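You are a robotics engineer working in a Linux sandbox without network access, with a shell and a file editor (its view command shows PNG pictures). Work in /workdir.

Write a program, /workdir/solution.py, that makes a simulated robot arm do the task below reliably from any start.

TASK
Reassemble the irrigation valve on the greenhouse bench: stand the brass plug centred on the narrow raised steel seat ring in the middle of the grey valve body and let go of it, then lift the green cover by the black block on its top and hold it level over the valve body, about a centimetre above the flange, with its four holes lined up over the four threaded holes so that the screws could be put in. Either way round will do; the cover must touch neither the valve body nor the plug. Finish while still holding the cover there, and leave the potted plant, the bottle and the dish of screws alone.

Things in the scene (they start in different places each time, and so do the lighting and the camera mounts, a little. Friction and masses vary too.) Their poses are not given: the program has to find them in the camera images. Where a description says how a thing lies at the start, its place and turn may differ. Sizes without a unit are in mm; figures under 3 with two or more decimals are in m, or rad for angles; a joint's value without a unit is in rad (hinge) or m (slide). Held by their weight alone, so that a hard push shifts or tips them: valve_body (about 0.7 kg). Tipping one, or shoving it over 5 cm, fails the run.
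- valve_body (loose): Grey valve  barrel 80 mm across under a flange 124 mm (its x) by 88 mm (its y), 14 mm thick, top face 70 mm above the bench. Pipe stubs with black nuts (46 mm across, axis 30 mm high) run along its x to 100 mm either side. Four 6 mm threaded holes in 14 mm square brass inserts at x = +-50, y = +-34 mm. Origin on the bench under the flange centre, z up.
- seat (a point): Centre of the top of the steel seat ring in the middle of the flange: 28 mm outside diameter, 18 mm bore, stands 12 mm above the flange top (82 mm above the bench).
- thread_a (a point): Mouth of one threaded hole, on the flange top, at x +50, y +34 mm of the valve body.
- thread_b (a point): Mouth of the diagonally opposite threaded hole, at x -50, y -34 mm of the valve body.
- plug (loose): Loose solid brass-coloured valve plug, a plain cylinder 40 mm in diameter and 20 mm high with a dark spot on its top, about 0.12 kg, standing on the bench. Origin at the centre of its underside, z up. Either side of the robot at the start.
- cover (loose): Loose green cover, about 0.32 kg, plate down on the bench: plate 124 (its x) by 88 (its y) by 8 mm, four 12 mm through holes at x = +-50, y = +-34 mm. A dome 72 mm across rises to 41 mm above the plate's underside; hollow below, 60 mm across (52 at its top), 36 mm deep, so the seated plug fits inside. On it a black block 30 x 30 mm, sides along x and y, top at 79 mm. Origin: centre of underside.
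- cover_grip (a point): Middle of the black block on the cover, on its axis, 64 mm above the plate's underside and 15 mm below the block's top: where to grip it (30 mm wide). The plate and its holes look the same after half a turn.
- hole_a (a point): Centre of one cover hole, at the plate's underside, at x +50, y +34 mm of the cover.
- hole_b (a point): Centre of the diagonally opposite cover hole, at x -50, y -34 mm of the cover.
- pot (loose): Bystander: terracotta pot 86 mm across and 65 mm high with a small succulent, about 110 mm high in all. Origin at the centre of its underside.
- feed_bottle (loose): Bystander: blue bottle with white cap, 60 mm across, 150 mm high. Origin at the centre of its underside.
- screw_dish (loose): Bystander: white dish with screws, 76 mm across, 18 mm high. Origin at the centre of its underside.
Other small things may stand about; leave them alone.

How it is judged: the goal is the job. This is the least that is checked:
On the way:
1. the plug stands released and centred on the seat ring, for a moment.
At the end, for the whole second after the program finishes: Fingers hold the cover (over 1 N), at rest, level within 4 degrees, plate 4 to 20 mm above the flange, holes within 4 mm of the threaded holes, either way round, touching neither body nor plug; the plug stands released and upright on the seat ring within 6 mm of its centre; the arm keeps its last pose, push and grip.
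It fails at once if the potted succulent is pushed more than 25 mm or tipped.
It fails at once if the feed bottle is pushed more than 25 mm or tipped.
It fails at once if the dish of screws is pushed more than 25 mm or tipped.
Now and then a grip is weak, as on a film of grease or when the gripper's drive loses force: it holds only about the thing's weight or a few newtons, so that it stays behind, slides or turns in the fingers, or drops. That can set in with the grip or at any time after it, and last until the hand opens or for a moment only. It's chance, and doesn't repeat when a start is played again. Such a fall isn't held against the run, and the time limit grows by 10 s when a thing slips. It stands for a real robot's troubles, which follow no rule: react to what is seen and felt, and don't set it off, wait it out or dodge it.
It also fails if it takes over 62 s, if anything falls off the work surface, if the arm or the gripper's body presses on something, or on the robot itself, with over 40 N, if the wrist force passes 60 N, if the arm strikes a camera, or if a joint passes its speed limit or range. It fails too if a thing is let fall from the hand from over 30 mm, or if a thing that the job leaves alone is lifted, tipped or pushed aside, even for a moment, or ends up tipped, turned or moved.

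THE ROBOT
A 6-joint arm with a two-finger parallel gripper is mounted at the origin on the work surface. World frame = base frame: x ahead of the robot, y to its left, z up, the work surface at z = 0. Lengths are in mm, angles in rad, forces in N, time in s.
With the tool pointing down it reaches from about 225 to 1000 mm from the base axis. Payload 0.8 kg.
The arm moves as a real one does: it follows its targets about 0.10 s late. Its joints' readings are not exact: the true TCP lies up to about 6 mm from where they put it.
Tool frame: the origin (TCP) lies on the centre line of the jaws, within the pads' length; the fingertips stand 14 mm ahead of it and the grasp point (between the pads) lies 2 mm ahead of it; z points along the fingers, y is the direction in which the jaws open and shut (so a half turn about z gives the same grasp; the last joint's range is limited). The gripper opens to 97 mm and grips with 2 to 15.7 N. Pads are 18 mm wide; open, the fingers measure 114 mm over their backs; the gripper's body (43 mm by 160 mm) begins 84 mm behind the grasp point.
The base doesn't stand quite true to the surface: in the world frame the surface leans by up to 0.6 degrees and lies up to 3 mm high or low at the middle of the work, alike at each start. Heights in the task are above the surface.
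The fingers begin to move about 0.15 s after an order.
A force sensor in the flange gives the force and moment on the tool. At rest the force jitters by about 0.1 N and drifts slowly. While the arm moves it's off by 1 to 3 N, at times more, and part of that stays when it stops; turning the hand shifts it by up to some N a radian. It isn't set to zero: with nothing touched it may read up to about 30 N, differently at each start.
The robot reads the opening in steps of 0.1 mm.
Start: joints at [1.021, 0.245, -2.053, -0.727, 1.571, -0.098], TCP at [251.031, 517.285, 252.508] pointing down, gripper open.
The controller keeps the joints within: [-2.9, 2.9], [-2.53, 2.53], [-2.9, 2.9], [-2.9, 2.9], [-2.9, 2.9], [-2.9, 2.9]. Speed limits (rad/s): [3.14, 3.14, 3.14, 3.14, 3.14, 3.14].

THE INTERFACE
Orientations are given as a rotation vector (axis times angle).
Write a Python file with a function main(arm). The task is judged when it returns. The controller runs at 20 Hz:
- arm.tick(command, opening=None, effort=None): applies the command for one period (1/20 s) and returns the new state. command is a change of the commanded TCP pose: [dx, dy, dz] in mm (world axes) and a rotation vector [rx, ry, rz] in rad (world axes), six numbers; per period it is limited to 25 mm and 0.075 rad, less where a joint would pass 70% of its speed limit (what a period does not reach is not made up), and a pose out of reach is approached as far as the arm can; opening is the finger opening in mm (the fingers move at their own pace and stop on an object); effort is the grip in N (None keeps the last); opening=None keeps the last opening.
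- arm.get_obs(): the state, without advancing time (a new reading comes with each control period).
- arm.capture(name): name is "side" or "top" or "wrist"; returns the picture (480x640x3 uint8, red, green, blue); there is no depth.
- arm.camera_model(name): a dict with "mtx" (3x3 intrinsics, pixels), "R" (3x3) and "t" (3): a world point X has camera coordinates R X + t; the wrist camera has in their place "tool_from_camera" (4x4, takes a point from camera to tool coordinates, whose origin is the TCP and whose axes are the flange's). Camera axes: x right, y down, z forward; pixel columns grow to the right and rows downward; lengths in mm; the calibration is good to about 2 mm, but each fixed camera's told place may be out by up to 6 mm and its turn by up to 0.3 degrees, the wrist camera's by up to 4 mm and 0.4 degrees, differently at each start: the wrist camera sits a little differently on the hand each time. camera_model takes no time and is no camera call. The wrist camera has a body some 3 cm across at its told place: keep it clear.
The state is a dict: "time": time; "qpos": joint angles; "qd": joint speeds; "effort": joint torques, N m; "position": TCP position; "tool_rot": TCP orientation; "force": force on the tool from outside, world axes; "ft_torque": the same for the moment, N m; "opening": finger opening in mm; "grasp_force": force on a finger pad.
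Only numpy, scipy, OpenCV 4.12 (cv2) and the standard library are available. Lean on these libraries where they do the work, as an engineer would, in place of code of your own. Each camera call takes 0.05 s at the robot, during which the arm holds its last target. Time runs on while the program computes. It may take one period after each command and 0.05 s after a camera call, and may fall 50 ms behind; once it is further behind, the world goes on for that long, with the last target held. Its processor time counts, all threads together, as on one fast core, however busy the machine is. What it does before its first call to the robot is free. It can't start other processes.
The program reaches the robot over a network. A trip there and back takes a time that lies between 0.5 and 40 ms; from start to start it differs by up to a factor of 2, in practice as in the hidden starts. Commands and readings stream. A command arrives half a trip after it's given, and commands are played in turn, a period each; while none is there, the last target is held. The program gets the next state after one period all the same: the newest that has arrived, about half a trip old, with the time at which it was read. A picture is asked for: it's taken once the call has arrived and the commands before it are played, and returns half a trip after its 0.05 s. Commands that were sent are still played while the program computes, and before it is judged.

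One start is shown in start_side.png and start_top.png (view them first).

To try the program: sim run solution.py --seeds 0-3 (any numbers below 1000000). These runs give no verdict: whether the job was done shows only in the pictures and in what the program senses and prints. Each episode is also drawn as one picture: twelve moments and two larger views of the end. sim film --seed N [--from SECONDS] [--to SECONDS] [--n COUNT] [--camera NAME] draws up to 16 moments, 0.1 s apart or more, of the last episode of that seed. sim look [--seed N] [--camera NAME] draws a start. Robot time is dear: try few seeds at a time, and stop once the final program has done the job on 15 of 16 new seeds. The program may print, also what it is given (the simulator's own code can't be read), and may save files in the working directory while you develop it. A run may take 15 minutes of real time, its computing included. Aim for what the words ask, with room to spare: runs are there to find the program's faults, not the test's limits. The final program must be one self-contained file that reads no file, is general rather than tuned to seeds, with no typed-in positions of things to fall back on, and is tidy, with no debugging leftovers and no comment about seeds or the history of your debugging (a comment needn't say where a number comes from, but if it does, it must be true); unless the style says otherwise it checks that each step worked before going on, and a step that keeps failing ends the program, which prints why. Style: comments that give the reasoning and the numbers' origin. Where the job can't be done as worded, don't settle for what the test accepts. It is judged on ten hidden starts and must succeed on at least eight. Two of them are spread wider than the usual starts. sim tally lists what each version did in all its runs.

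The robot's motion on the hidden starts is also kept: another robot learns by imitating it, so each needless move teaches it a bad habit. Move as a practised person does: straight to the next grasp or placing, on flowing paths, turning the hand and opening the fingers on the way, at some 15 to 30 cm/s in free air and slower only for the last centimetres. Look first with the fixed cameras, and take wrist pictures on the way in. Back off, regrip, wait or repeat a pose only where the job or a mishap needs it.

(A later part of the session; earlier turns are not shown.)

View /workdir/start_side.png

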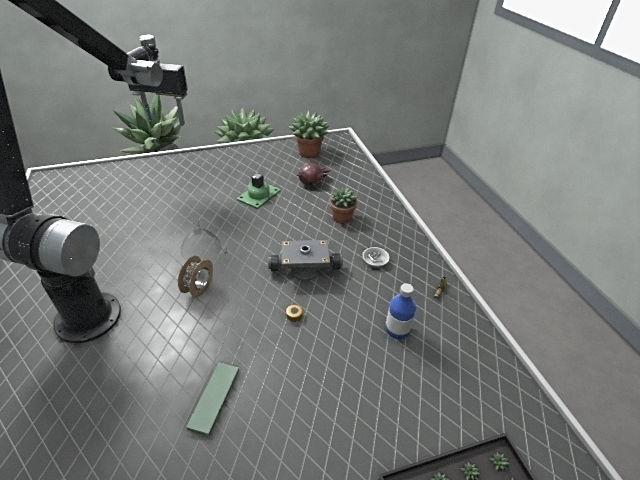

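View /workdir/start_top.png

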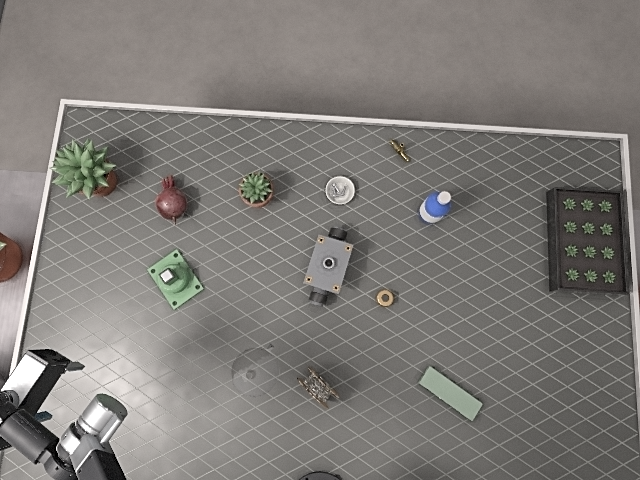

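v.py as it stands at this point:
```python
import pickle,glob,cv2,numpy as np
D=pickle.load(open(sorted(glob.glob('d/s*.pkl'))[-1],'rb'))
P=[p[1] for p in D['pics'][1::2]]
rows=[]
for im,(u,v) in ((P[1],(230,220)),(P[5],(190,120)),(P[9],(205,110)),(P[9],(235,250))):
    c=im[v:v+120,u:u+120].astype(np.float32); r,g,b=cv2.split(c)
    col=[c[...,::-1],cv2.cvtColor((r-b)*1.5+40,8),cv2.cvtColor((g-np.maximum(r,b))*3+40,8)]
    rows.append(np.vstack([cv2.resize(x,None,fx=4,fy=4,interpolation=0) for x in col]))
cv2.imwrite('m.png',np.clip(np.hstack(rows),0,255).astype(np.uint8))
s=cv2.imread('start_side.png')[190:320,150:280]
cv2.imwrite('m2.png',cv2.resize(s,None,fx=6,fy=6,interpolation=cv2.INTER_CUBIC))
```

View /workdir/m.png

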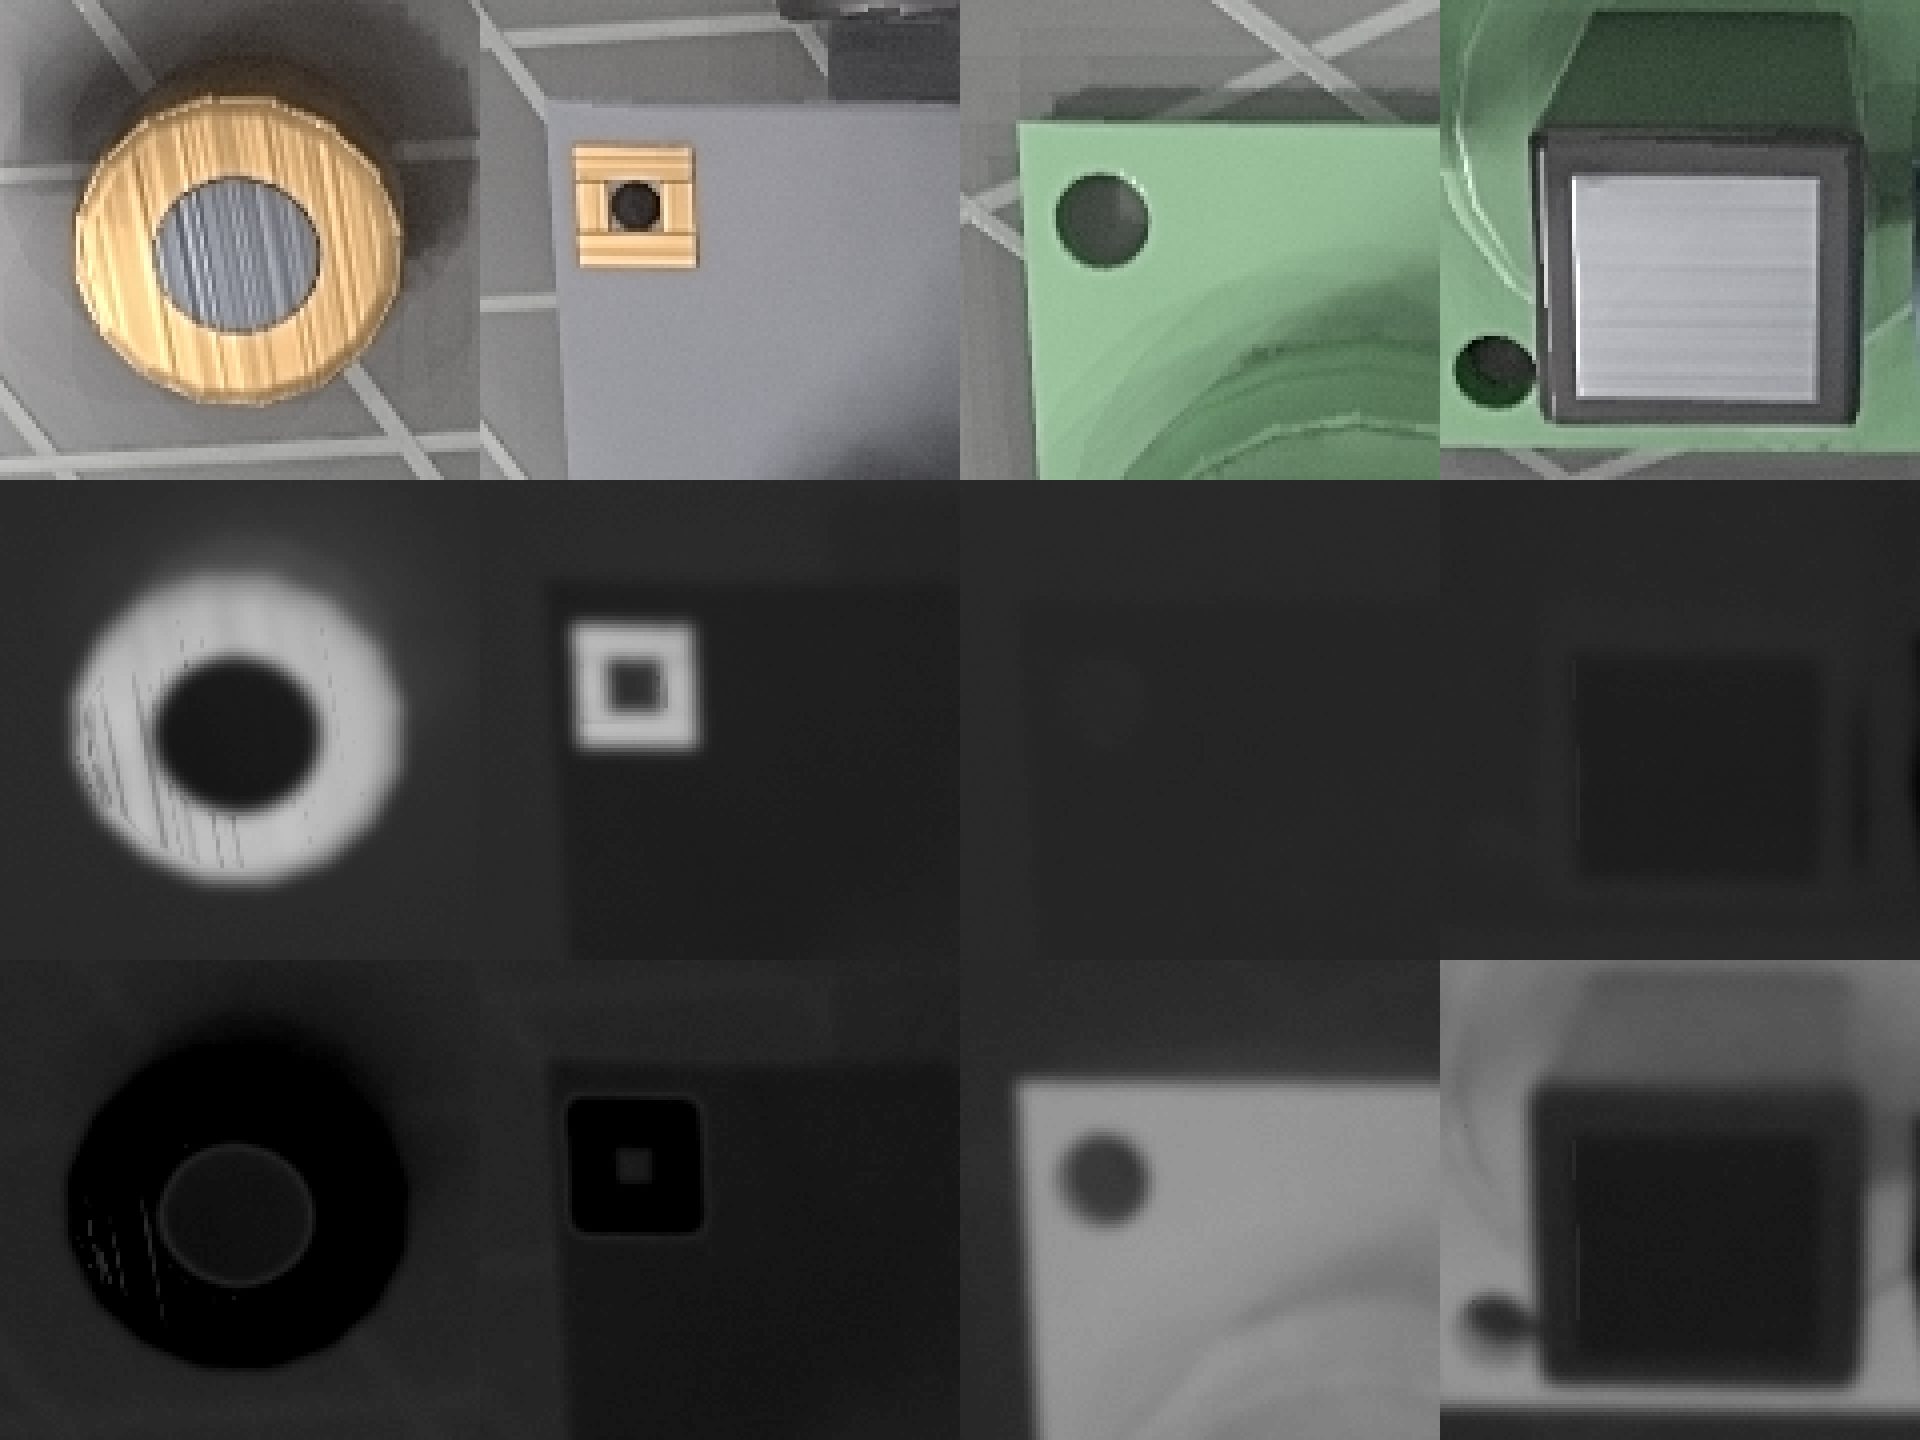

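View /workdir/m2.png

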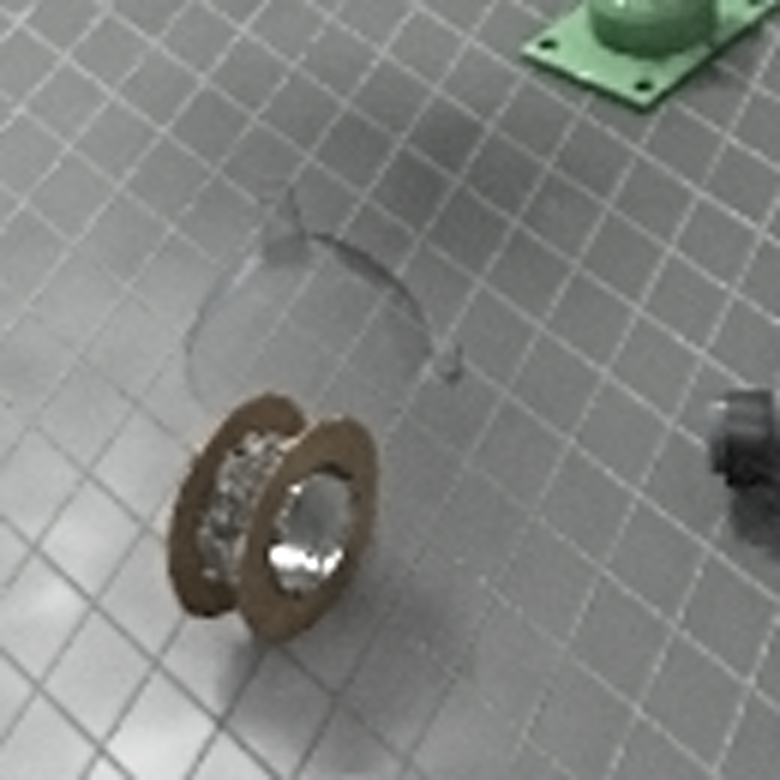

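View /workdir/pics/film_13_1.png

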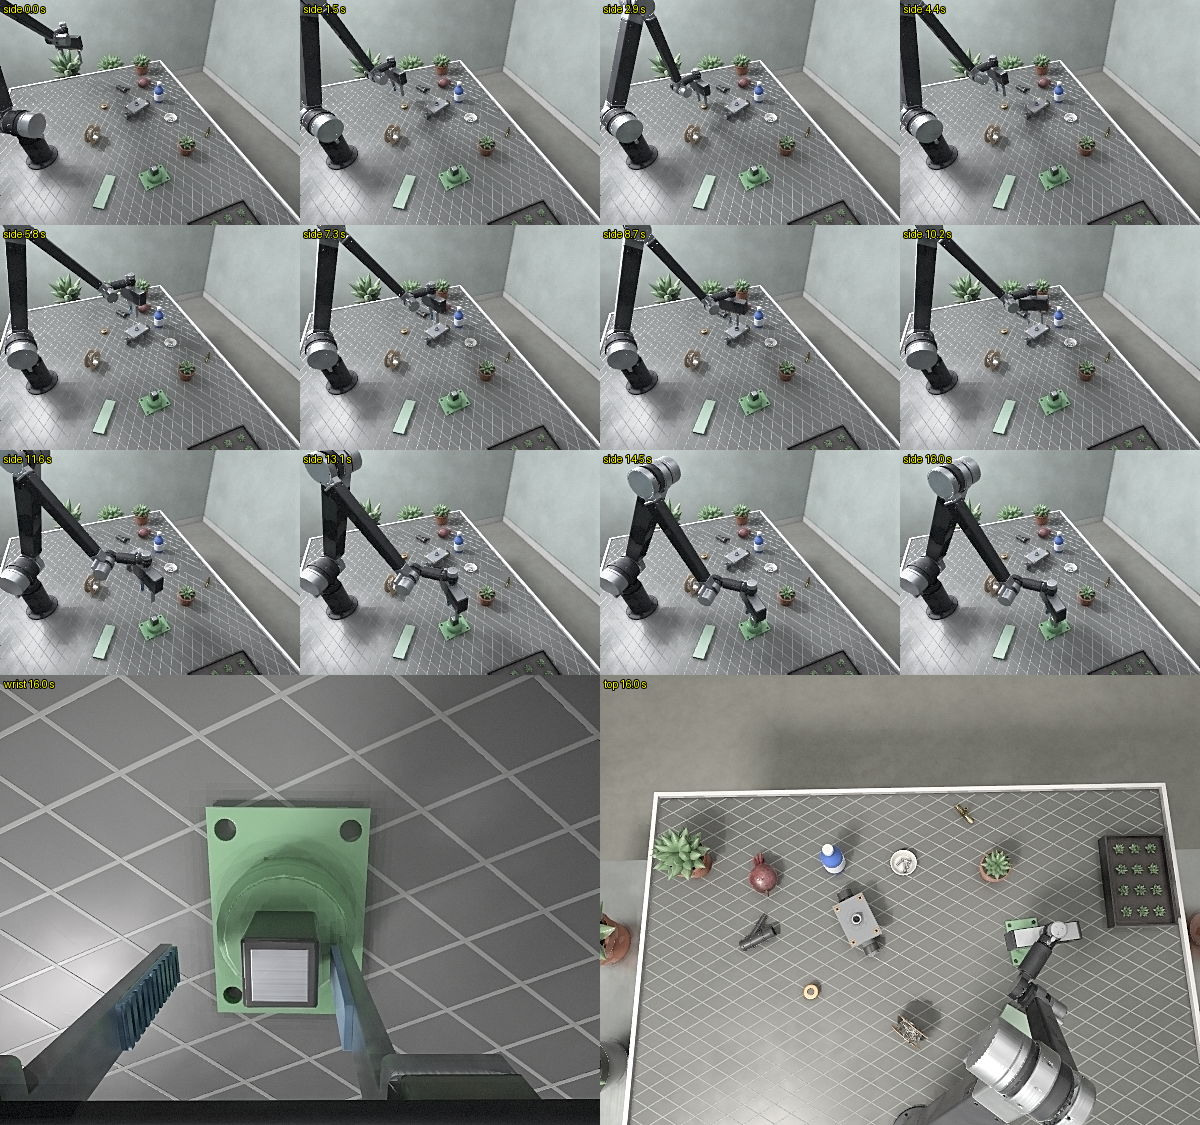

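```bash
cd /workdir; cat > part1.py <<'E'
"""Reassemble the irrigation valve: plug onto the seat, then hold the cover over the flange.

The fixed cameras and the arm's own readings are each some 6 mm out, more than the job
allows, so they only bring the hand near. The accuracy comes from the wrist camera: it
measures the part in the hand and the valve with the hand turned the same way, so that
its mounting error and the arm's error are common to both and drop out.

Lengths are in mm, angles in rad, forces in N and times in s. A pose is a 4x4 matrix.
"""
from collections import namedtuple

import cv2
import numpy as np
from scipy.optimize import least_squares
from scipy.spatial.transform import Rotation

# ---- Sizes from the task description ----
HOLES = np.array([[50., 34.], [-50., 34.], [-50., -34.], [50., -34.]])
FLANGE_Z, SEAT_Z = 70., 82.
PLUG_R, PLUG_H = 20., 20.
PLATE_H, GRIP_Z, BLOCK_TOP, BLOCK_W = 8., 64., 79., 30.
BOTTLE_H, POT_H = 150., 110.
TIP, GRASP_POINT = 14., 2.      # how far these lie ahead of the TCP
PERIOD = 0.05
# ---- Sizes measured in wrist pictures ----
SPOT_R = 10.                    # dark spot on the plug
LABEL_HALF = 11.5               # bright square on the cover's block


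class Failure(Exception):
    """A step that cannot be made to work; the message says why."""


# ======================================================================== geometry

def pose(position, yaw=0.):
    T = np.eye(4)
    T[:2, :2] = [[np.cos(yaw), -np.sin(yaw)], [np.sin(yaw), np.cos(yaw)]]
    T[:3, 3] = position
    return T


def apply(T, points):
    return points @ T[:3, :3].T + T[:3, 3]


def yaw_of(T):
    return np.arctan2(T[1, 0], T[0, 0])


def tilt_of(T):
    return np.arccos(min(1., abs(T[2, 2])))


def nearest(angle, to, period=np.pi):
    """The equivalent of `angle` that lies closest to `to`."""
    return to + (angle - to + period / 2) % period - period / 2


def box(x, y, z):
    return np.array([[a, b, c] for a in x for b in y for c in z], float)


# ======================================================================== pictures

def brass(rgb):
    """Yellowness; the second term keeps out the terracotta and other reds."""
    r, g, b = cv2.split(rgb)
    return np.minimum(r - b, 2.2 * (g - b))


def green(rgb):
    r, g, b = cv2.split(rgb)
    return g - np.maximum(r, b)


def blue(rgb):
    r, g, b = cv2.split(rgb)
    return b - np.maximum(r, g)


def bright(rgb):
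    return cv2.cvtColor(rgb, cv2.COLOR_RGB2GRAY)


def blur(image, sigma):
    return cv2.GaussianBlur(image, (0, 0), sigma)


def purity(colour, rgb):
    """A colour relative to the brightness, so that it does not depend on the light."""
    return colour(rgb) / (3 * bright(rgb) + 30)


class View:
    """A picture with the pose of the camera; a wrist picture also knows the hand."""
    MAP_CORNER, MAP_SIZE, MAP_STEP = np.array([150., -620.]), (375, 620), 2.

    def __init__(self, image, mtx, camera_from_world, tool=None, opening=None):
        self.rgb = image.astype(np.float32)
        self.mtx, self.extrinsic, self.tool = mtx, camera_from_world, tool
        self.hidden = np.zeros(image.shape[:2], np.uint8)
        if tool is not None:
            # The fingers, with 2 mm to spare; they thicken towards the gripper's body.
            for side in (-1, 1):
                inner = opening / 2 - 2
                tip = box((-11, 11), side * np.array([inner, inner + 10]), (TIP + 1,))
                root = box((-14, 14), side * np.array([inner, inner + 20]), (-70,))
                self.hide(self.hidden, apply(tool, np.vstack([tip, root])))

    def project(self, points):
        p = apply(self.extrinsic, points) @ self.mtx.T
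        return p[:, :2] / p[:, 2:]

    def hide(self, mask, points):
        cv2.fillConvexPoly(mask, cv2.convexHull(self.project(points).astype(np.int32)), 1)

    def map_at(self, z):
        """The picture redrawn to scale as a map of the level plane at height z."""
        step, (x, y) = self.MAP_STEP, self.MAP_CORNER
        plane = np.array([[step, 0, x], [0, step, y], [0, 0, z], [0, 0, 1]])
        return cv2.warpPerspective(self.rgb, self.mtx @ self.extrinsic[:3] @ plane, self.MAP_SIZE,
                                   flags=cv2.INTER_LINEAR | cv2.WARP_INVERSE_MAP,
                                   borderValue=(110, 110, 110))

    def peaks(self, score, count, floor):
        """World x, y and value of the highest local maxima of a map."""
        v, u = np.nonzero((score >= cv2.dilate(score, np.ones((7, 7)))) & (score > floor))
        best = np.argsort(-score[v, u])[:count]
        return np.c_[u, v][best] * self.MAP_STEP + self.MAP_CORNER, score[v, u][best]


# ---- Searching a whole picture. Each search returns (score, pose), or None. ----

def find_holes(view, z, face, colour):
    """A part standing at z with dark holes at HOLES, in `colour`, `face` above its origin."""
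    rgb = view.map_at(z + face)
    grey = bright(rgb)
    around = cv2.morphologyEx(grey, cv2.MORPH_CLOSE, np.ones((9, 9)))   # fills a 12 mm hole
    dark = blur(1 - (grey + 5) / (around + 5), 1)
    tint = purity(colour, blur(rgb, 1))
    if colour is brass:
        tint -= cv2.blur(tint, (21, 21))    # the inserts are small: ignore broad tints
    spots, strength = view.peaks(dark * np.clip(tint / 0.05, 0, 1), 60, 0.12)
    best = None
    span = spots[:, None] - spots[None]
    for i, j in np.argwhere(abs(np.linalg.norm(span, axis=2) - 2 * HOLES[0, 0]) < 6):
        T = pose((0, 0, z), np.arctan2(span[i, j, 1], span[i, j, 0]))
        T[:2, 3] = (spots[i] + spots[j]) / 2 - HOLES[0, 1] * T[:2, 1]
        miss = np.linalg.norm((HOLES @ T[:2, :2].T + T[:2, 3])[:, None] - spots, axis=2)
        score = strength[miss.argmin(1)] @ np.clip(1 - (miss.min(1) / 7) ** 2, 0, 1)
        # Three holes are enough: the block or a finger may hide the fourth.
        if (miss.min(1) < 6).sum() >= 3 and score > (best[0] if best else 0.8):
            best = score, T
    return best


def find_valve(view, z=0.):
    return find_holes(view, z, FLANGE_Z, brass)


def find_cover(view, z=0.):
    return find_holes(view, z, PLATE_H, green)


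def find_plug(view, z=0.):
    """A brass ring of the size of the plug's top, with nothing brass around it."""
    rgb = view.map_at(z + PLUG_H)
    radius = np.hypot(*np.mgrid[-15:16, -15:16]) * view.MAP_STEP
    ring = blur(((radius > SPOT_R) & (radius < PLUG_R)).astype(np.float32), 1.2)
    match = cv2.matchTemplate(np.maximum(brass(rgb), 0), ring, cv2.TM_CCOEFF_NORMED)
    tint = cv2.filter2D(purity(brass, rgb), -1, ring / ring.sum())
    spots, score = view.peaks(np.pad(match, 15) * np.clip(tint / 0.05, 0, 1), 1, 0.65)
    return (score[0], pose((*spots[0], z))) if len(spots) else None


def find_bystanders(view):
    """The two tall bystanders, as upright cylinders (x, y, radius, height)."""
    found = []
    # Colour, the height at which most of it is seen, radius with the leaves, full height.
    for colour, z, radius, height in ((blue, 90, 35, BOTTLE_H), (green, 85, 55, POT_H)):
        mask = (purity(colour, blur(view.map_at(z), 1.5)) > 0.06).astype(np.uint8)
        _, _, stats, centres = cv2.connectedComponentsWithStats(mask)
        for area, centre in zip(stats[1:, cv2.CC_STAT_AREA], centres[1:]):
            if area * view.MAP_STEP ** 2 > 1200:
                found.append((*(centre * view.MAP_STEP + view.MAP_CORNER), radius, height))
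    return found


# ---- Measuring a part whose pose is roughly known, by fitting its edges. ----

# Points on an edge, and the direction across it in which `colour` rises by at least `step`.
Edge = namedtuple('Edge', 'points rising colour step')


def circle(centre, radius, z, count, colour, step, inside):
    angle = np.arange(count) * 2 * np.pi / count
    out = np.c_[np.cos(angle), np.sin(angle), np.zeros(count)]
    return Edge(np.r_[centre, z] + radius * out, -out if inside else out, colour, step)


def rectangle(centre, half, z, count, colour, step):
    """A rectangle filled with `colour`, sampled clear of its corners."""
    along = np.linspace(-0.75, 0.75, count)[:, None]
    sides = np.array([[1., 0, 0], [0, 1, 0], [-1, 0, 0], [0, -1, 0]])
    unit = np.vstack([side + along * np.roll(sides, 1, 0)[k] for k, side in enumerate(sides)])
    return Edge(np.r_[centre, z] + unit * np.r_[half, 0], -np.repeat(sides, count, 0), colour, step)


VALVE_EDGES = ([rectangle(h, (7, 7), FLANGE_Z, 4, brass, 3) for h in HOLES]
               + [circle(h, 3, FLANGE_Z, 12, bright, 5, False) for h in HOLES])
PLUG_EDGES = [circle((0, 0), PLUG_R, PLUG_H, 48, brass, 3, True),
              circle((0, 0), SPOT_R, PLUG_H, 32, brass, 3, False)]
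# The label lies 71 mm above the plate, which makes the fit sensitive to tilt.
COVER_EDGES = ([rectangle((0, 0), (62, 44), PLATE_H, 16, green, 2),
                rectangle((0, 0), (LABEL_HALF, LABEL_HALF), BLOCK_TOP, 6, bright, 4)]
               + [circle(h, 6, PLATE_H, 12, green, 2, False) for h in HOLES])
BLOCK = box((-16, 16), (-16, 16), (41, BLOCK_TOP))


def fit(view, edges, guess, reach, tilt=0.005, height=15., screen=None):
    """The pose near `guess` at which `edges` lie on the picture's edges, or None.

    `reach` is how far off the guess may be, in pixels; `tilt` and `height` say how far those
    may be off. `screen` holds the corners, in the part's frame, of a body that hides what
    lies below its top.
    """
    points = np.vstack([e.points for e in edges])
    rising = np.vstack([e.rising for e in edges])
    kind = np.concatenate([[k] * len(e.points) for k, e in enumerate(edges)])
    step = np.array([e.step for e in edges], float)[kind]
    colours = {c: blur(c(view.rgb), 0.8) for c in {e.colour for e in edges}}

    def moved(x):
        T = guess.copy()
        T[:3, :3] = cv2.Rodrigues(x[3:])[0] @ guess[:3, :3]
        T[:3, 3] += x[:3]
        return T

    def sample(image, at, border=cv2.BORDER_REPLICATE):
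        return cv2.remap(image, at.astype(np.float32), None, cv2.INTER_LINEAR,
                         borderMode=border, borderValue=1)

    def slope(at, normal):
        """Rise per pixel along each point's normal, at several places per point."""
        out = np.empty(at.shape[:2])
        for colour, image in colours.items():
            rows = np.array([e.colour is colour for e in edges])[kind]
            half = 0.5 * normal[rows, None]
            out[rows] = sample(image, at[rows] + half) - sample(image, at[rows] - half)
        return out / step[:, None]

    def in_picture(T):
        at = view.project(apply(T, points))
        along = view.project(apply(T, points + np.cross(rising, (0, 0, 0.5)))) - at
        normal = along[:, ::-1] * (1, -1) / np.linalg.norm(along, axis=1)[:, None]
        normal *= np.sign(np.sum(normal * (view.project(apply(T, points + rising)) - at), 1))[:, None]
        return at, normal

    # Slide the whole outline first: single edges are too alike to be matched from far off.
    at, normal = in_picture(guess)
    shifts = np.mgrid[-reach:reach + 1:2, -reach:reach + 1:2].reshape(2, -1).T
    shift = shifts[np.clip(slope(at[:, None] + shifts, normal), 0, 2).sum(0).argmax()]

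    x = np.zeros(6)
    prior = np.array([50, 50, height, tilt, tilt, 0.3])
    for width in (7, 3, 2):
        at, normal = in_picture(moved(x))
        at, shift = at + shift, 0
        offsets = np.arange(-width, width + 0.1, 0.25)
        profile = slope(at[:, None] + offsets[:, None] * normal[:, None], normal)
        top = profile.max(1)
        weight = np.maximum(profile - 0.8 * top[:, None], 0) + 1e-9
        found = at + normal * (weight @ offsets / weight.sum(1))[:, None]
        seen = sample(view.hidden, at[None], cv2.BORDER_CONSTANT)[0] == 0
        if screen is not None:
            mask = np.zeros_like(view.hidden)
            view.hide(mask, apply(moved(x), screen))
            seen &= (sample(mask, at[None])[0] == 0) | (points[:, 2] >= screen[:, 2].max())
        use = seen & (top > 1)
        if use.sum() < 12:
            return None

        def residual(x):
            miss = view.project(apply(moved(x), points[use])) - found[use]
            return np.r_[np.sum(miss * normal[use], 1), 0.5 * x / prior]

        result = least_squares(residual, x, loss='soft_l1', f_scale=0.5, x_scale='jac',
                               xtol=1e-3, ftol=1e-3, max_nfev=12)
        x = result.x
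    agree = np.sum(abs(result.fun[:-6]) < 1.2)
    fit.info = (int(agree), int(seen.sum()), len(points), round(float(np.median(abs(result.fun[:-6]))), 2), {k: round(float(np.median(result.fun[:-6][kind[use] == k])), 2) for k in set(kind[use].tolist())})  #DBG
    return moved(x) if agree >= 0.55 * max(seen.sum(), 0.5 * len(points)) else None
E
cat > t1.py <<'E'
from part1 import *
import pickle,glob,time
np.set_printoptions(precision=2,suppress=True,linewidth=200)
def fv(img,m):
    E=np.eye(4);E[:3,:3]=m['R'];E[:3,3]=m['t'];return View(img,m['mtx'],E)
sh=lambda r:None if r is None else (round(float(r[0]),2),r[1][:2,3],round(float(yaw_of(r[1])%np.pi),2))
for f in sorted(glob.glob('d/p*.pkl')):
    D=pickle.load(open(f,'rb'))
    for c in ('top','side'):
        t=time.process_time();v=fv(*D[c]); print(c,sh(find_valve(v)),sh(find_cover(v)),sh(find_plug(v)),np.array(find_bystanders(v)).astype(int)[:,:3].tolist() if c=='top' else '',round(time.process_time()-t,3))
D=pickle.load(open(sorted(glob.glob('d/s*.pkl'))[-1],'rb'));m=D['m']
def tool(o):
    T=np.eye(4);T[:3,:3]=Rotation.from_rotvec(o['tool_rot']).as_matrix();T[:3,3]=o['position'];return T
for n,im,o0,o1,c in D['pics']:
    T=tool(o1);v=View(im,m['mtx'],np.linalg.inv(T@m['tool_from_camera']),T,o1['opening'])
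    t=time.process_time()
    if n=='plug': r=fit(v,PLUG_EDGES,pose((*D['P'],0)),24)
    if n=='valve': r=fit(v,VALVE_EDGES,pose((*D['V'][1],0),D['V'][2]),24,tilt=.02)
    if n=='cover': r=fit(v,COVER_EDGES,pose((*D['C'][1],0),D['C'][2]),24,tilt=.05,screen=BLOCK)
    print(n,o1['position']-o0['position'],r[:3,3],np.degrees(np.r_[yaw_of(r),r[:2,2]]),fit.info,round(time.process_time()-t,3))
E
python3 t1.py
```

```text
top (1.84, array([642.28,  77.85]), 2.64) (2.64, array([ 499.91, -269.61]), 0.53) (0.94, array([498., 206.]), 0.0) [[710, -245, 35], [496, -240, 55], [750, 606, 55]] 0.178
side (0.85, array([633.75,  75.13]), 2.66) (2.17, array([ 493.41, -270.91]), 0.54) (0.76, array([490., 200.]), 0.0)  0.142
top (1.59, array([553.21, 163.59]), 0.46) (2.6, array([ 493.13, -297.75]), 0.12) (0.93, array([368., 292.]), 0.0) [[717, 227, 35], [480, -270, 55]] 0.159
side (1.15, array([557.36, 147.68]), 0.45) (2.8, array([ 497.38, -310.83]), 0.1) (0.74, array([372., 266.]), 0.0)  0.147
top (1.83, array([502.12,  47.93]), 2.71) (2.56, array([ 518.15, -214.28]), 2.07) (0.94, array([512., 194.]), 0.0) [[689, -247, 35], [504, -195, 55]] 0.151
side (0.84, array([501.56,  47.18]), 2.73) (1.98, array([ 520.39, -213.91]), 2.1) (0.73, array([510., 184.]), 0.0)  0.126
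top (1.89, array([600.44, -37.18]), 2.73) (2.93, array([ 445.7 , -242.62]), 2.37) (0.88, array([546., 362.]), 0.0) [[731, -234, 35], [440, -218, 55]] 0.158
side (0.98, array([599.02, -32.42]), 2.75) (2.52, array([ 444.65, -236.72]), 2.38) (0.65, array([540., 348.]), 0.0)  0.119
top (1.92, array([533.29,  41.89]), 0.08) (2.78, array([ 574.67, -204.66]), 2.94) (0.93, array([544., 180.]), 0.0) [[732, 217, 35], [560, -184, 55], [748, 603, 55]] 0.141
side (1.11, array([533.77,  40.11]), 0.08) (2.67, array([ 573.8 , -200.69]), 2.94) (0.77, array([544., 172.]), 0.0)  0.107
top (1.82, array([515.55, 109.83]), 2.92) (2.66, array([424.89, 322.18]), 0.26) (0.95, array([ 362., -260.]), 0.0) [[709, 290, 35], [419, 295, 55], [748, 602, 55]] 0.125
side (1.05, array([515.8 , 113.31]), 2.94) (2.18, array([421.72, 324.14]), 0.26) (0.78, array([ 362., -264.]), 0.0)  0.115
top (2.05, array([520.87, -11.75]), 3.02) (2.61, array([480.34, 361.61]), 1.94) (0.93, array([ 460., -312.]), 0.0) [[666, -142, 35], [474, 336, 55]] 0.109
side (1.18, array([524.05,  -4.24]), 3.02) (1.35, array([487.66, 366.39]), 1.94) (0.93, array([ 464., -306.]), 0.0)  0.113
top (1.86, array([587.52, -25.36]), 2.86) (2.87, array([ 462.19, -172.62]), 1.13) (0.94, array([400., 170.]), 0.0) [[678, -205, 35], [453, -155, 55]] 0.176
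side (1.3, array([584.89, -20.18]), 2.88) (2.69, array([ 458.95, -168.07]), 1.14) (0.75, array([398., 168.]), 0.0)  0.143
top (1.85, array([503.52, 109.36]), 0.28) (2.72, array([419.45, 357.86]), 1.27) (0.93, array([ 400., -362.]), 0.0) [[699, -219, 35], [418, 335, 55]] 0.177
side (0.81, array([500.48, 102.64]), 0.28) (1.01, array([415.47, 345.9 ]), 1.28) (0.94, array([ 400., -366.]), 0.0)  0.129
top (2.01, array([485.66, -87.31]), 0.28) (2.78, array([411.02, 207.32]), 0.97) (0.95, array([ 434., -192.]), 0.0) [[690, -221, 35], [408, 186, 55]] 0.164
side (1.45, array([474.48, -87.36]), 0.28) (1.6, array([397.92, 204.17]), 0.97) (0.87, array([ 424., -194.]), 0.0)  0.082
top (1.88, array([655.44,  31.03]), 2.79) (2.2, array([ 415.36, -251.52]), 1.85) (0.94, array([430., 146.]), 0.0) [[681, -252, 35], [413, -220, 55]] 0.188
side (0.89, array([654.84,  42.25]), 2.78) (1.67, array([ 414.64, -242.48]), 1.85) (0.8, array([426., 152.]), 0.0)  0.128
top (1.68, array([478.47,  97.27]), 2.67) (2.71, array([367.75, 388.87]), 0.48) (0.92, array([ 476., -352.]), 0.0) [[732, -179, 35], [367, 362, 55]] 0.195
side (0.91, array([486.79, 101.59]), 2.68) (1.33, array([374.25, 391.13]), 0.48) (0.93, array([ 482., -350.]), 0.0)  0.16
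plug [ 0.29 -0.67 -0.78] [372.19 288.38  -8.03] [ 0.56 -0.1  -0.16] (80, 80, 80, 0.25, {0: 0.06, 1: 0.21}) 0.07
plug [-0.06 -0.03 -0.13] [371.1  288.46 -10.08] [ 5.06  0.31 -0.06] (79, 80, 80, 0.27, {0: 0.39, 1: 0.04}) 0.055
plug [-0.03 -0.02 -3.09] [370.76 288.03 -10.94] [ 1.55 -0.04  0.02] (72, 80, 80, 0.5, {0: 0.77, 1: -0.3}) 0.043
plug [0.01 0.01 0.  ] [372.26 288.46  -5.26] [-1.81 -0.14 -0.11] (80, 80, 80, 0.27, {0: 0.07, 1: -0.0}) 0.039
plug [0.44 0.27 5.51] [372.49 289.16  -5.35] [-0.35 -0.05 -0.12] (80, 80, 80, 0.23, {0: 0.06, 1: 0.34}) 0.028
plug [0.42 0.26 0.24] [372.42 289.15  -8.26] [-1.04 -0.06 -0.12] (80, 80, 80, 0.23, {0: 0.06, 1: 0.23}) 0.037
valve [ 0.78 -0.64 -0.92] [561.6  158.24   2.84] [25.86 -0.43 -0.14] (91, 91, 112, 0.18, {0: 0.27, 1: 0.35, 2: 0.13, 3: 0.13, 4: -0.07, 5: 0.1, 6: 0.32, 7: 0.1}) 0.034
valve [ 0.   -0.   -0.11] [561.53 158.57   3.44] [25.81 -0.52 -0.11] (90, 90, 112, 0.18, {0: 0.3, 1: 0.3, 2: 0.16, 3: 0.15, 4: 0.02, 5: 0.06, 7: 0.14}) 0.048
valve [-1.01 -0.19 -3.32] [560.72 158.65   1.52] [25.8  -0.48 -0.41] (81, 81, 112, 0.16, {0: 0.28, 1: 0.26, 3: 0.05, 4: -0.1, 5: 0.12, 7: 0.1}) 0.034
valve [-0.22 -0.04 -0.14] [561.27 159.     3.16] [25.78 -0.51 -0.59] (81, 81, 112, 0.17, {0: 0.26, 1: 0.25, 3: 0.13, 4: -0.08, 5: -0.01, 7: 0.01}) 0.043
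valve [ 0.09  0.03 -1.8 ] [561.52 158.94   2.23] [25.77 -0.53 -0.6 ] (81, 81, 112, 0.16, {0: 0.27, 1: 0.25, 3: 0.12, 4: -0.05, 5: 0.1, 7: 0.05}) 0.037
valve [ 0.01 -0.01  0.  ] [561.47 158.89   3.22] [25.78 -0.59 -0.59] (81, 81, 112, 0.15, {0: 0.24, 1: 0.17, 3: 0.07, 4: -0.2, 5: -0.03, 7: 0.02}) 0.039
valve [0.68 0.13 1.26] [561.75 156.39   4.73] [26.14 -0.74  0.  ] (93, 93, 112, 0.23, {0: 0.22, 1: 0.32, 2: 0.32, 3: 0.06, 4: 0.19, 5: 0.32, 6: 0.4, 7: 0.02}) 0.037
valve [0.36 0.06 0.6 ] [561.22 156.12   4.03] [25.78 -0.67  0.05] (97, 97, 112, 0.23, {0: 0.24, 1: 0.21, 2: 0.27, 3: 0.08, 4: 0.2, 5: 0.31, 6: 0.37, 7: 0.12}) 0.044
cover [ 0.02 -0.39 -0.03] [ 501.15 -308.17    6.46] [ 6.54 -0.72  0.76] (113, 126, 136, 0.37, {0: 0.1, 1: -1.15, 2: 0.74, 3: 1.04, 4: 0.68, 5: 0.78}) 0.042
cover [ 0.02 -0.02 -0.  ] [ 500.38 -307.89    4.93] [ 6.5  -0.64  0.68] (121, 129, 136, 0.3, {0: 0.13, 1: -0.85, 2: 0.6, 3: 1.01, 4: 0.7, 5: 0.52}) 0.054
cover [-0.33  0.24 -2.43] [ 500.82 -307.77    4.85] [ 6.5  -0.75  0.74] (100, 121, 136, 0.32, {0: 0.11, 1: -1.31, 2: 0.73, 3: 1.12, 4: 0.01, 5: 0.62}) 0.042
cover [-0.04  0.02 -0.02] [ 500.93 -307.86    6.01] [ 6.54 -0.76  0.72] (99, 121, 136, 0.32, {0: 0.13, 1: -1.36, 2: 0.86, 3: 1.13, 4: 0.46, 5: 0.68}) 0.048
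cover [ 0.05 -0.03 -2.28] [ 500.85 -307.87    4.6 ] [ 6.51 -0.7   0.79] (94, 115, 136, 0.31, {0: 0.15, 1: -1.72, 2: 0.89, 3: 0.76, 5: 0.68}) 0.044
cover [ 0.    0.01 -0.01] [ 500.77 -307.79    5.69] [ 6.55 -0.72  0.79] (91, 113, 136, 0.35, {0: 0.17, 1: -1.68, 2: 0.91, 3: 0.77, 5: 0.75}) 0.043
```

```bash
cd /workdir; cat > v.py <<'E'
from part1 import *
import pickle,glob
D=pickle.load(open(sorted(glob.glob('d/s*.pkl'))[-1],'rb'));m=D['m']
im=D['pics'][3][1];o=D['pics'][3][3]['opening']
v=View(im,m['mtx'],np.linalg.inv(m['tool_from_camera']))
rows=[]
for s,(u,w) in ((-1,(105,275)),(1,(315,275))):
    c=im[w:w+140,u:u+100].astype(np.float32); r,g,b=cv2.split(c)
    for x in (c[...,::-1]*1.5,cv2.cvtColor((b-r)*3+40,8)):
        x=cv2.resize(np.clip(x,0,255).astype(np.uint8),None,fx=5,fy=5,interpolation=cv2.INTER_CUBIC)
        for p in v.project(box((-9,9),(s*o/2,),(14,0,-14,-28))+[-2.3,-2.9,0]): cv2.circle(x,tuple(((p-[u,w]+.5)*5).astype(int).tolist()),3,(0,0,255),-1)
        rows.append(x)
cv2.imwrite('m.png',np.hstack(rows))
E
python3 v.py
```

View /workdir/m.png

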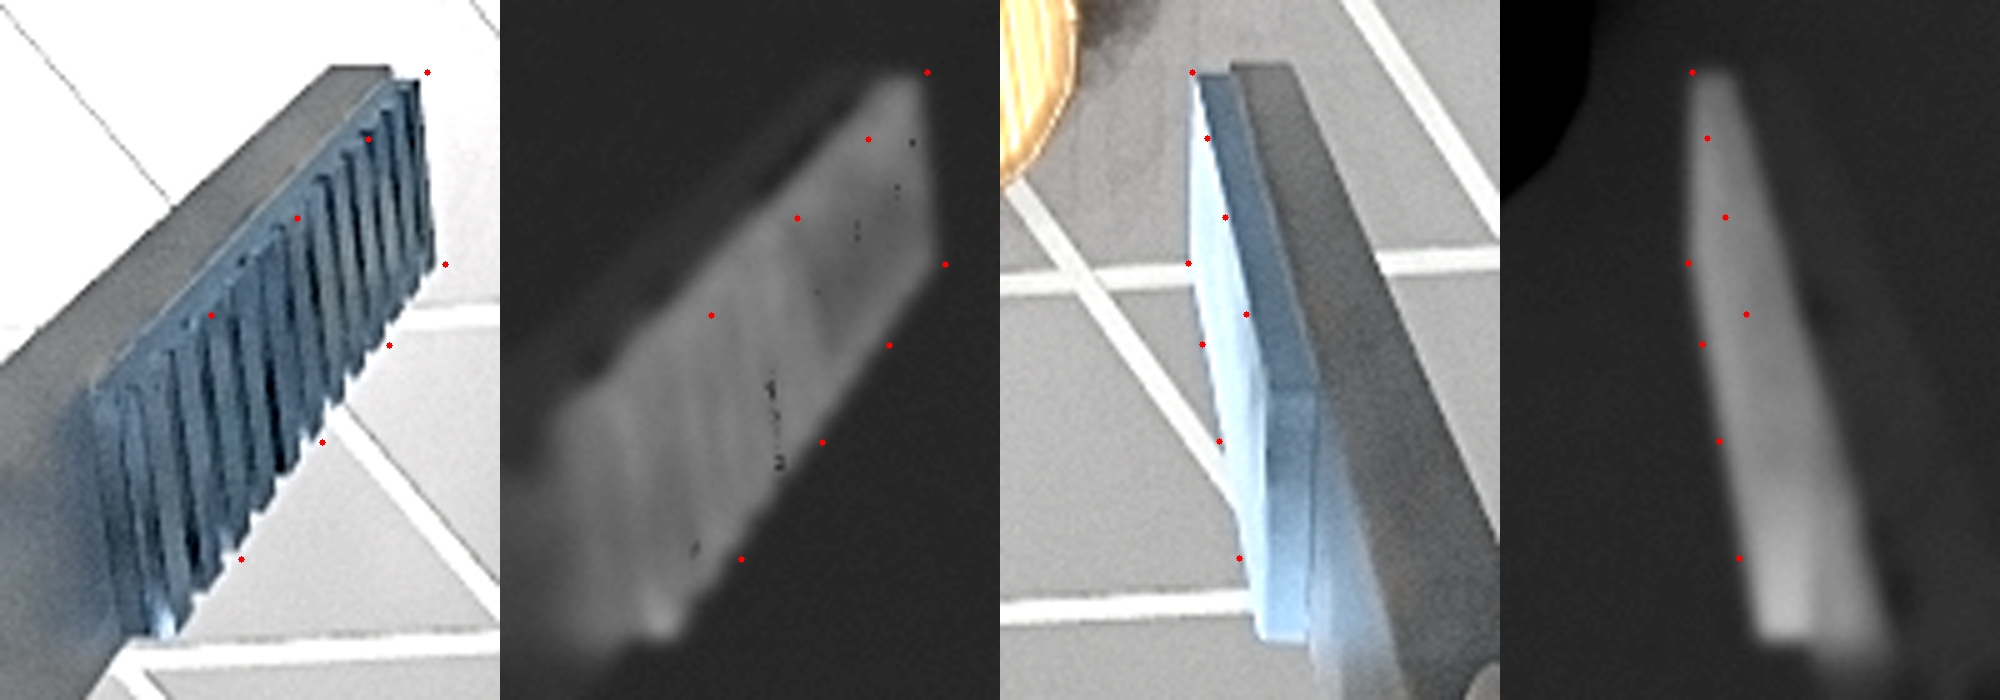

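```bash
cd /workdir; python3 - <<'E'
s=open('part1.py').read()
def rep(a,b):
    global s
    assert s.count(a)==1,a
    s=s.replace(a,b)
rep('''SPOT_R = 10.                    # dark spot on the plug
LABEL_HALF = 11.5               # bright square on the cover's block
''','''RIM_R, SPOT_R = 19.2, 9.8       # the plug's top face, inside its chamfer, and the spot on it
LABEL_HALF = 11.                # bright square on the cover's block
PAD_THICK = 3.                  # blue finger pads
''')
rep('''# Points on an edge, and the direction across it in which `colour` rises by at least `step`.
Edge = namedtuple('Edge', 'points rising colour step')
''','''# Points on an edge, its direction there, and the direction across it in which `colour`
# rises by at least `step` a pixel.
Edge = namedtuple('Edge', 'points along rising colour step')
UP = np.array([0., 0., 1.])
''')
rep('''    return Edge(np.r_[centre, z] + radius * out, -out if inside else out, colour, step)
''','''    return Edge(np.r_[centre, z] + radius * out, np.cross(out, UP), -out if inside else out,
                colour, step)


def line(start, end, rising, count, colour, step):
    """A straight edge, sampled clear of its ends."""
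    span = np.subtract(end, start)
    return Edge(start + np.linspace(0.125, 0.875, count)[:, None] * span,
                np.tile(span / np.linalg.norm(span), (count, 1)), np.tile(rising, (count, 1)),
                colour, step)
''')
a=s.index('def rectangle');b=s.index('def fit(')
s=s[:a]+'''def rectangle(centre, half, z, count, colour, step):
    """The four sides of a level rectangle filled with `colour`."""
    corners = np.r_[centre, z] + np.c_[np.sign(HOLES) * half, np.zeros(4)]
    return [line(a, b, np.cross(UP, b - a) / np.linalg.norm(b - a), count, colour, step)
            for a, b in zip(corners, np.roll(corners, -1, 0))]


def pad_edges(opening):
    """The outline of the two 18 mm pads as the wrist camera sees it, in the tool frame."""
    edges = []
    for side in (-1, 1):
        face, back = side * opening / 2, side * (opening / 2 + PAD_THICK)
        edges += [line((-9, face, TIP), (9, face, TIP), -UP, 8, blue, 1),
                  line((9, face, TIP), (9, back, TIP), -UP, 4, blue, 1),
                  line((-9, face, TIP), (-9, face, -25), (1, 0, 0), 10, blue, 1),
                  line((9, back, TIP), (9, back, -25), (0, -side, 0), 10, blue, 1)]
    return edges


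VALVE_EDGES = ([side for h in HOLES for side in rectangle(h, (7, 7), FLANGE_Z, 4, brass, 3)]
               + [circle(h, 3, FLANGE_Z, 12, bright, 5, False) for h in HOLES])
PLUG_EDGES = [circle((0, 0), RIM_R, PLUG_H, 48, brass, 3, True),
              circle((0, 0), SPOT_R, PLUG_H, 32, brass, 3, False)]
# The label lies 71 mm above the plate, which makes the fit sensitive to tilt.
COVER_EDGES = (rectangle((0, 0), (62, 44), PLATE_H, 16, green, 2)
               + rectangle((0, 0), (LABEL_HALF, LABEL_HALF), BLOCK_TOP, 8, bright, 4))
BLOCK = box((-16, 16), (-16, 16), (41, BLOCK_TOP))


'''+s[b:]
rep('''    rising = np.vstack([e.rising for e in edges])
''','''    along = np.vstack([e.along for e in edges])
    rising = np.vstack([e.rising for e in edges])
''')
rep('''        along = view.project(apply(T, points + np.cross(rising, (0, 0, 0.5)))) - at
        normal = along[:, ::-1] * (1, -1) / np.linalg.norm(along, axis=1)[:, None]
        normal *= np.sign(np.sum(normal * (view.project(apply(T, points + rising)) - at), 1))[:, None]
        return at, normal
''','''        normal = (view.project(apply(T, points + along)) - at)[:, ::-1] * (1, -1)
        normal *= np.sum(normal * (view.project(apply(T, points + rising)) - at), 1)[:, None]
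        return at, normal / np.linalg.norm(normal, axis=1)[:, None]
''')
rep("x_scale='jac',\n                               xtol=1e-3, ftol=1e-3, max_nfev=12)","x_scale=prior,\n                               ftol=1e-3, max_nfev=10)")
rep("height=15., screen=None","height=15., turn=0.2, screen=None")
rep("tilt, tilt, 0.3]","tilt, tilt, turn]")
rep('''`tilt` and `height` say how far those
    may be off.''','''`tilt`, `height` and `turn` say how
    far those may be off.''')
rep('''def blue(rgb):
    r, g, b = cv2.split(rgb)
    return b - np.maximum(r, g)''','''def blue(rgb):
    return rgb[..., 2] - rgb[..., 0]''')
open('part1.py','w').write(s)
E
sed -i '/^for f in sorted/,/^        t=time/d' t1.py; cat >> t1.py <<'E'
for n,im,o0,o1,c in D['pics'][1::2]:
    v=View(im,m['mtx'],np.linalg.inv(m['tool_from_camera']))
    r=fit(v,pad_edges(o1['opening']),np.eye(4),16,tilt=1e-4,turn=.005,height=3);print(o1['opening'],r[:3,3],fit.info)
im=cv2.imread('pics/look_7.png')[...,::-1];v=View(im,m['mtx'],np.linalg.inv(m['tool_from_camera']))
r=fit(v,pad_edges(96.55),np.eye(4),16,tilt=1e-4,turn=.005,height=3);print(r[:3,3],fit.info)
E
python3 t1.py | cut -c1-220
```

```text
plug [ 0.29 -0.67 -0.78] [374.7  289.02   0.51] [ 0.   -0.09 -0.13] (80, 80, 80, 0.28, {0: 0.12, 1: 0.5}) 0.046
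plug [-0.06 -0.03 -0.13] [374.33 289.26   0.32] [ 0.05 -0.05 -0.1 ] (80, 80, 80, 0.3, {0: 0.15, 1: 0.51}) 0.031
plug [-0.03 -0.02 -3.09] [374.54 289.06  -1.13] [ 0.02 -0.08 -0.08] (80, 80, 80, 0.33, {0: 0.11, 1: 0.46}) 0.03
plug [0.01 0.01 0.  ] [374.51 289.01   0.54] [ 0.04 -0.13 -0.1 ] (80, 80, 80, 0.27, {0: 0.13, 1: 0.41}) 0.03
plug [0.44 0.27 5.51] [374.9  289.72   4.15] [ 0.02 -0.05 -0.11] (80, 80, 80, 0.24, {0: 0.12, 1: 0.57}) 0.028
plug [0.42 0.26 0.24] [374.88 289.74   1.33] [ 0.03 -0.05 -0.1 ] (80, 80, 80, 0.24, {0: 0.09, 1: 0.5}) 0.025
valve [ 0.78 -0.64 -0.92] [561.6  158.24   2.84] [25.86 -0.43 -0.13] (91, 91, 112, 0.18, {0: 0.21, 1: 0.27, 2: 0.27, 3: 0.34, 4: 0.02, 5: 0.47, 6: 0.14, 7: 0.34, 10: 0.13, 11: 0.13, 12: 0.25, 13: 0.1, 14: 0.16, 15: 0.13,
valve [ 0.   -0.   -0.11] [561.53 158.59   3.43] [25.81 -0.51 -0.13] (90, 90, 112, 0.18, {0: 0.2, 1: 0.38, 2: 0.26, 3: 0.35, 4: 0.33, 5: 0.35, 6: 0.19, 7: 0.3, 10: 0.21, 11: 0.08, 12: 0.2, 13: 0.15, 14: 0.19, 15: 0.1, 16
valve [-1.01 -0.19 -3.32] [560.71 158.6    1.51] [25.8  -0.48 -0.36] (81, 81, 112, 0.17, {0: 0.14, 1: 0.3, 2: 0.23, 3: 0.31, 4: -0.07, 5: 0.28, 6: 0.15, 7: 0.18, 12: 0.26, 13: 0.0, 14: 0.18, 15: 0.02, 16: -0.1, 17: 0.12,
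valve [-0.22 -0.04 -0.14] [561.26 158.99   3.17] [25.78 -0.5  -0.59] (81, 81, 112, 0.18, {0: 0.1, 1: 0.34, 2: 0.23, 3: 0.29, 4: 0.22, 5: 0.38, 6: 0.2, 7: 0.21, 12: 0.35, 13: 0.01, 14: 0.19, 15: 0.12, 16: -0.09, 17: -0.03
valve [ 0.09  0.03 -1.8 ] [561.54 158.89   2.24] [25.78 -0.54 -0.56] (81, 81, 112, 0.16, {0: 0.11, 1: 0.32, 2: 0.18, 3: 0.34, 4: 0.27, 5: 0.4, 6: 0.09, 7: 0.22, 12: 0.28, 13: 0.03, 14: 0.13, 15: 0.09, 16: -0.06, 17: 0.09
valve [ 0.01 -0.01  0.  ] [561.48 158.87   3.23] [25.78 -0.6  -0.57] (81, 81, 112, 0.14, {0: 0.03, 1: 0.3, 2: 0.26, 3: 0.3, 4: 0.08, 5: 0.31, 6: 0.11, 7: 0.2, 12: 0.35, 13: 0.03, 14: 0.13, 15: 0.06, 16: -0.23, 17: 0.01, 
valve [0.68 0.13 1.26] [561.76 156.42   4.74] [26.14 -0.75 -0.02] (93, 93, 112, 0.23, {0: 0.09, 1: 0.25, 2: 0.35, 3: 0.22, 4: 0.14, 5: 0.28, 7: 0.33, 8: 0.51, 9: 0.35, 10: 0.32, 11: 0.26, 12: 0.19, 13: -0.08, 14: 0.16, 1
valve [0.36 0.06 0.6 ] [561.23 156.11   4.02] [25.78 -0.67  0.06] (97, 97, 112, 0.24, {0: 0.18, 1: 0.28, 2: 0.3, 3: 0.17, 4: 0.19, 5: 0.26, 7: 0.21, 8: 0.55, 9: 0.3, 10: 0.33, 11: 0.2, 12: 0.27, 13: -0.02, 14: 0.25, 15: 
cover [ 0.02 -0.39 -0.03] [ 501.19 -308.12    6.74] [ 6.43 -0.75  0.69] (93, 93, 96, 0.12, {0: -0.0, 1: 0.09, 2: 0.01, 3: 0.09, 4: -0.42, 5: -0.14, 6: -0.38, 7: -0.15}) 0.039
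cover [ 0.02 -0.02 -0.  ] [ 501.2  -307.93    6.79] [ 6.48 -0.74  0.7 ] (93, 93, 96, 0.11, {0: 0.0, 1: 0.05, 2: 0.03, 3: 0.03, 4: -0.16, 5: -0.13, 6: -0.15, 7: -0.14}) 0.034
cover [-0.33  0.24 -2.43] [ 500.85 -307.76    5.11] [ 6.49 -0.77  0.69] (91, 91, 96, 0.13, {0: -0.03, 1: 0.08, 2: -0.01, 3: 0.07, 4: -0.35, 5: -0.19, 6: -0.31, 7: -0.21}) 0.04
cover [-0.04  0.02 -0.02] [ 500.92 -307.82    6.17] [ 6.46 -0.76  0.7 ] (91, 91, 96, 0.12, {0: 0.06, 1: 0.04, 2: 0.1, 3: 0.03, 4: -0.29, 5: -0.28, 6: -0.29, 7: -0.22}) 0.037
cover [ 0.05 -0.03 -2.28] [ 500.89 -307.85    4.81] [ 6.46 -0.77  0.69] (90, 90, 96, 0.14, {0: -0.02, 1: 0.1, 2: -0.02, 3: 0.09, 4: -0.36, 5: -0.26, 6: -0.36, 7: -0.31}) 0.038
cover [ 0.    0.01 -0.01] [ 500.37 -307.68    5.24] [ 6.51 -0.7   0.61] (89, 89, 96, 0.09, {0: 0.03, 1: 0.05, 2: 0.1, 3: 0.03, 4: -0.27, 5: -0.1, 6: -0.25, 7: -0.1}) 0.036
69.984 [-1.68 -2.8  -2.23] (62, 64, 64, 0.44, {0: 0.12, 1: -0.73, 2: -1.15, 3: -0.49, 4: 0.65, 5: 0.08, 6: -0.09, 7: 0.45})
69.984 [-1.67 -2.83 -2.19] (60, 64, 64, 0.32, {0: 0.09, 1: -0.31, 2: -1.15, 3: -0.82, 4: 0.56, 5: 0.02, 6: -0.1, 7: 0.3})
69.984 [-1.63 -2.79 -2.36] (63, 64, 64, 0.41, {0: 0.16, 1: -0.8, 2: -1.11, 3: -0.43, 4: 0.71, 5: 0.08, 6: -0.06, 7: 0.37})
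39.959999999999994 [-1.87 -2.88 -1.65] (46, 64, 64, 0.27, {0: 0.07, 1: -0.77, 2: -0.61, 3: -0.18, 5: 0.27, 7: 0.12})
39.959999999999994 [-1.9  -2.9  -1.61] (46, 64, 64, 0.23, {0: 0.17, 1: -1.04, 2: -0.53, 3: -0.22, 5: 0.22, 7: 0.14})
39.959999999999994 [-1.83 -2.87 -1.69] (45, 64, 64, 0.22, {0: 0.17, 1: -1.01, 2: -0.55, 3: -0.2, 5: 0.2, 7: 0.05})
39.959999999999994 [-1.84 -2.96 -1.18] (46, 64, 64, 0.15, {0: -0.01, 1: -0.34, 2: -0.3, 3: -0.1, 5: 0.12, 7: 0.01})
69.984 [-1.51 -2.83 -2.27] (60, 64, 64, 0.33, {0: 0.16, 1: -0.77, 2: -1.08, 3: -0.39, 4: 0.6, 5: -0.01, 6: -0.12, 7: 0.3})
69.984 [-1.56 -2.79 -2.33] (63, 64, 64, 0.34, {0: 0.2, 1: -0.57, 2: -1.09, 3: -0.34, 4: 0.64, 5: -0.02, 6: -0.17, 7: 0.28})
69.984 [-1.44 -2.72 -2.52] (60, 64, 64, 0.33, {0: 0.08, 1: -0.51, 2: -1.02, 3: -0.46, 4: -0.68, 5: 0.41, 6: 0.04, 7: -0.05})
[-1.49 -2.78 -2.41] (55, 64, 64, 0.35, {0: 0.17, 1: -0.72, 2: -1.41, 3: -0.35, 4: 0.52, 5: -0.27, 6: -0.27, 7: 0.19})
```

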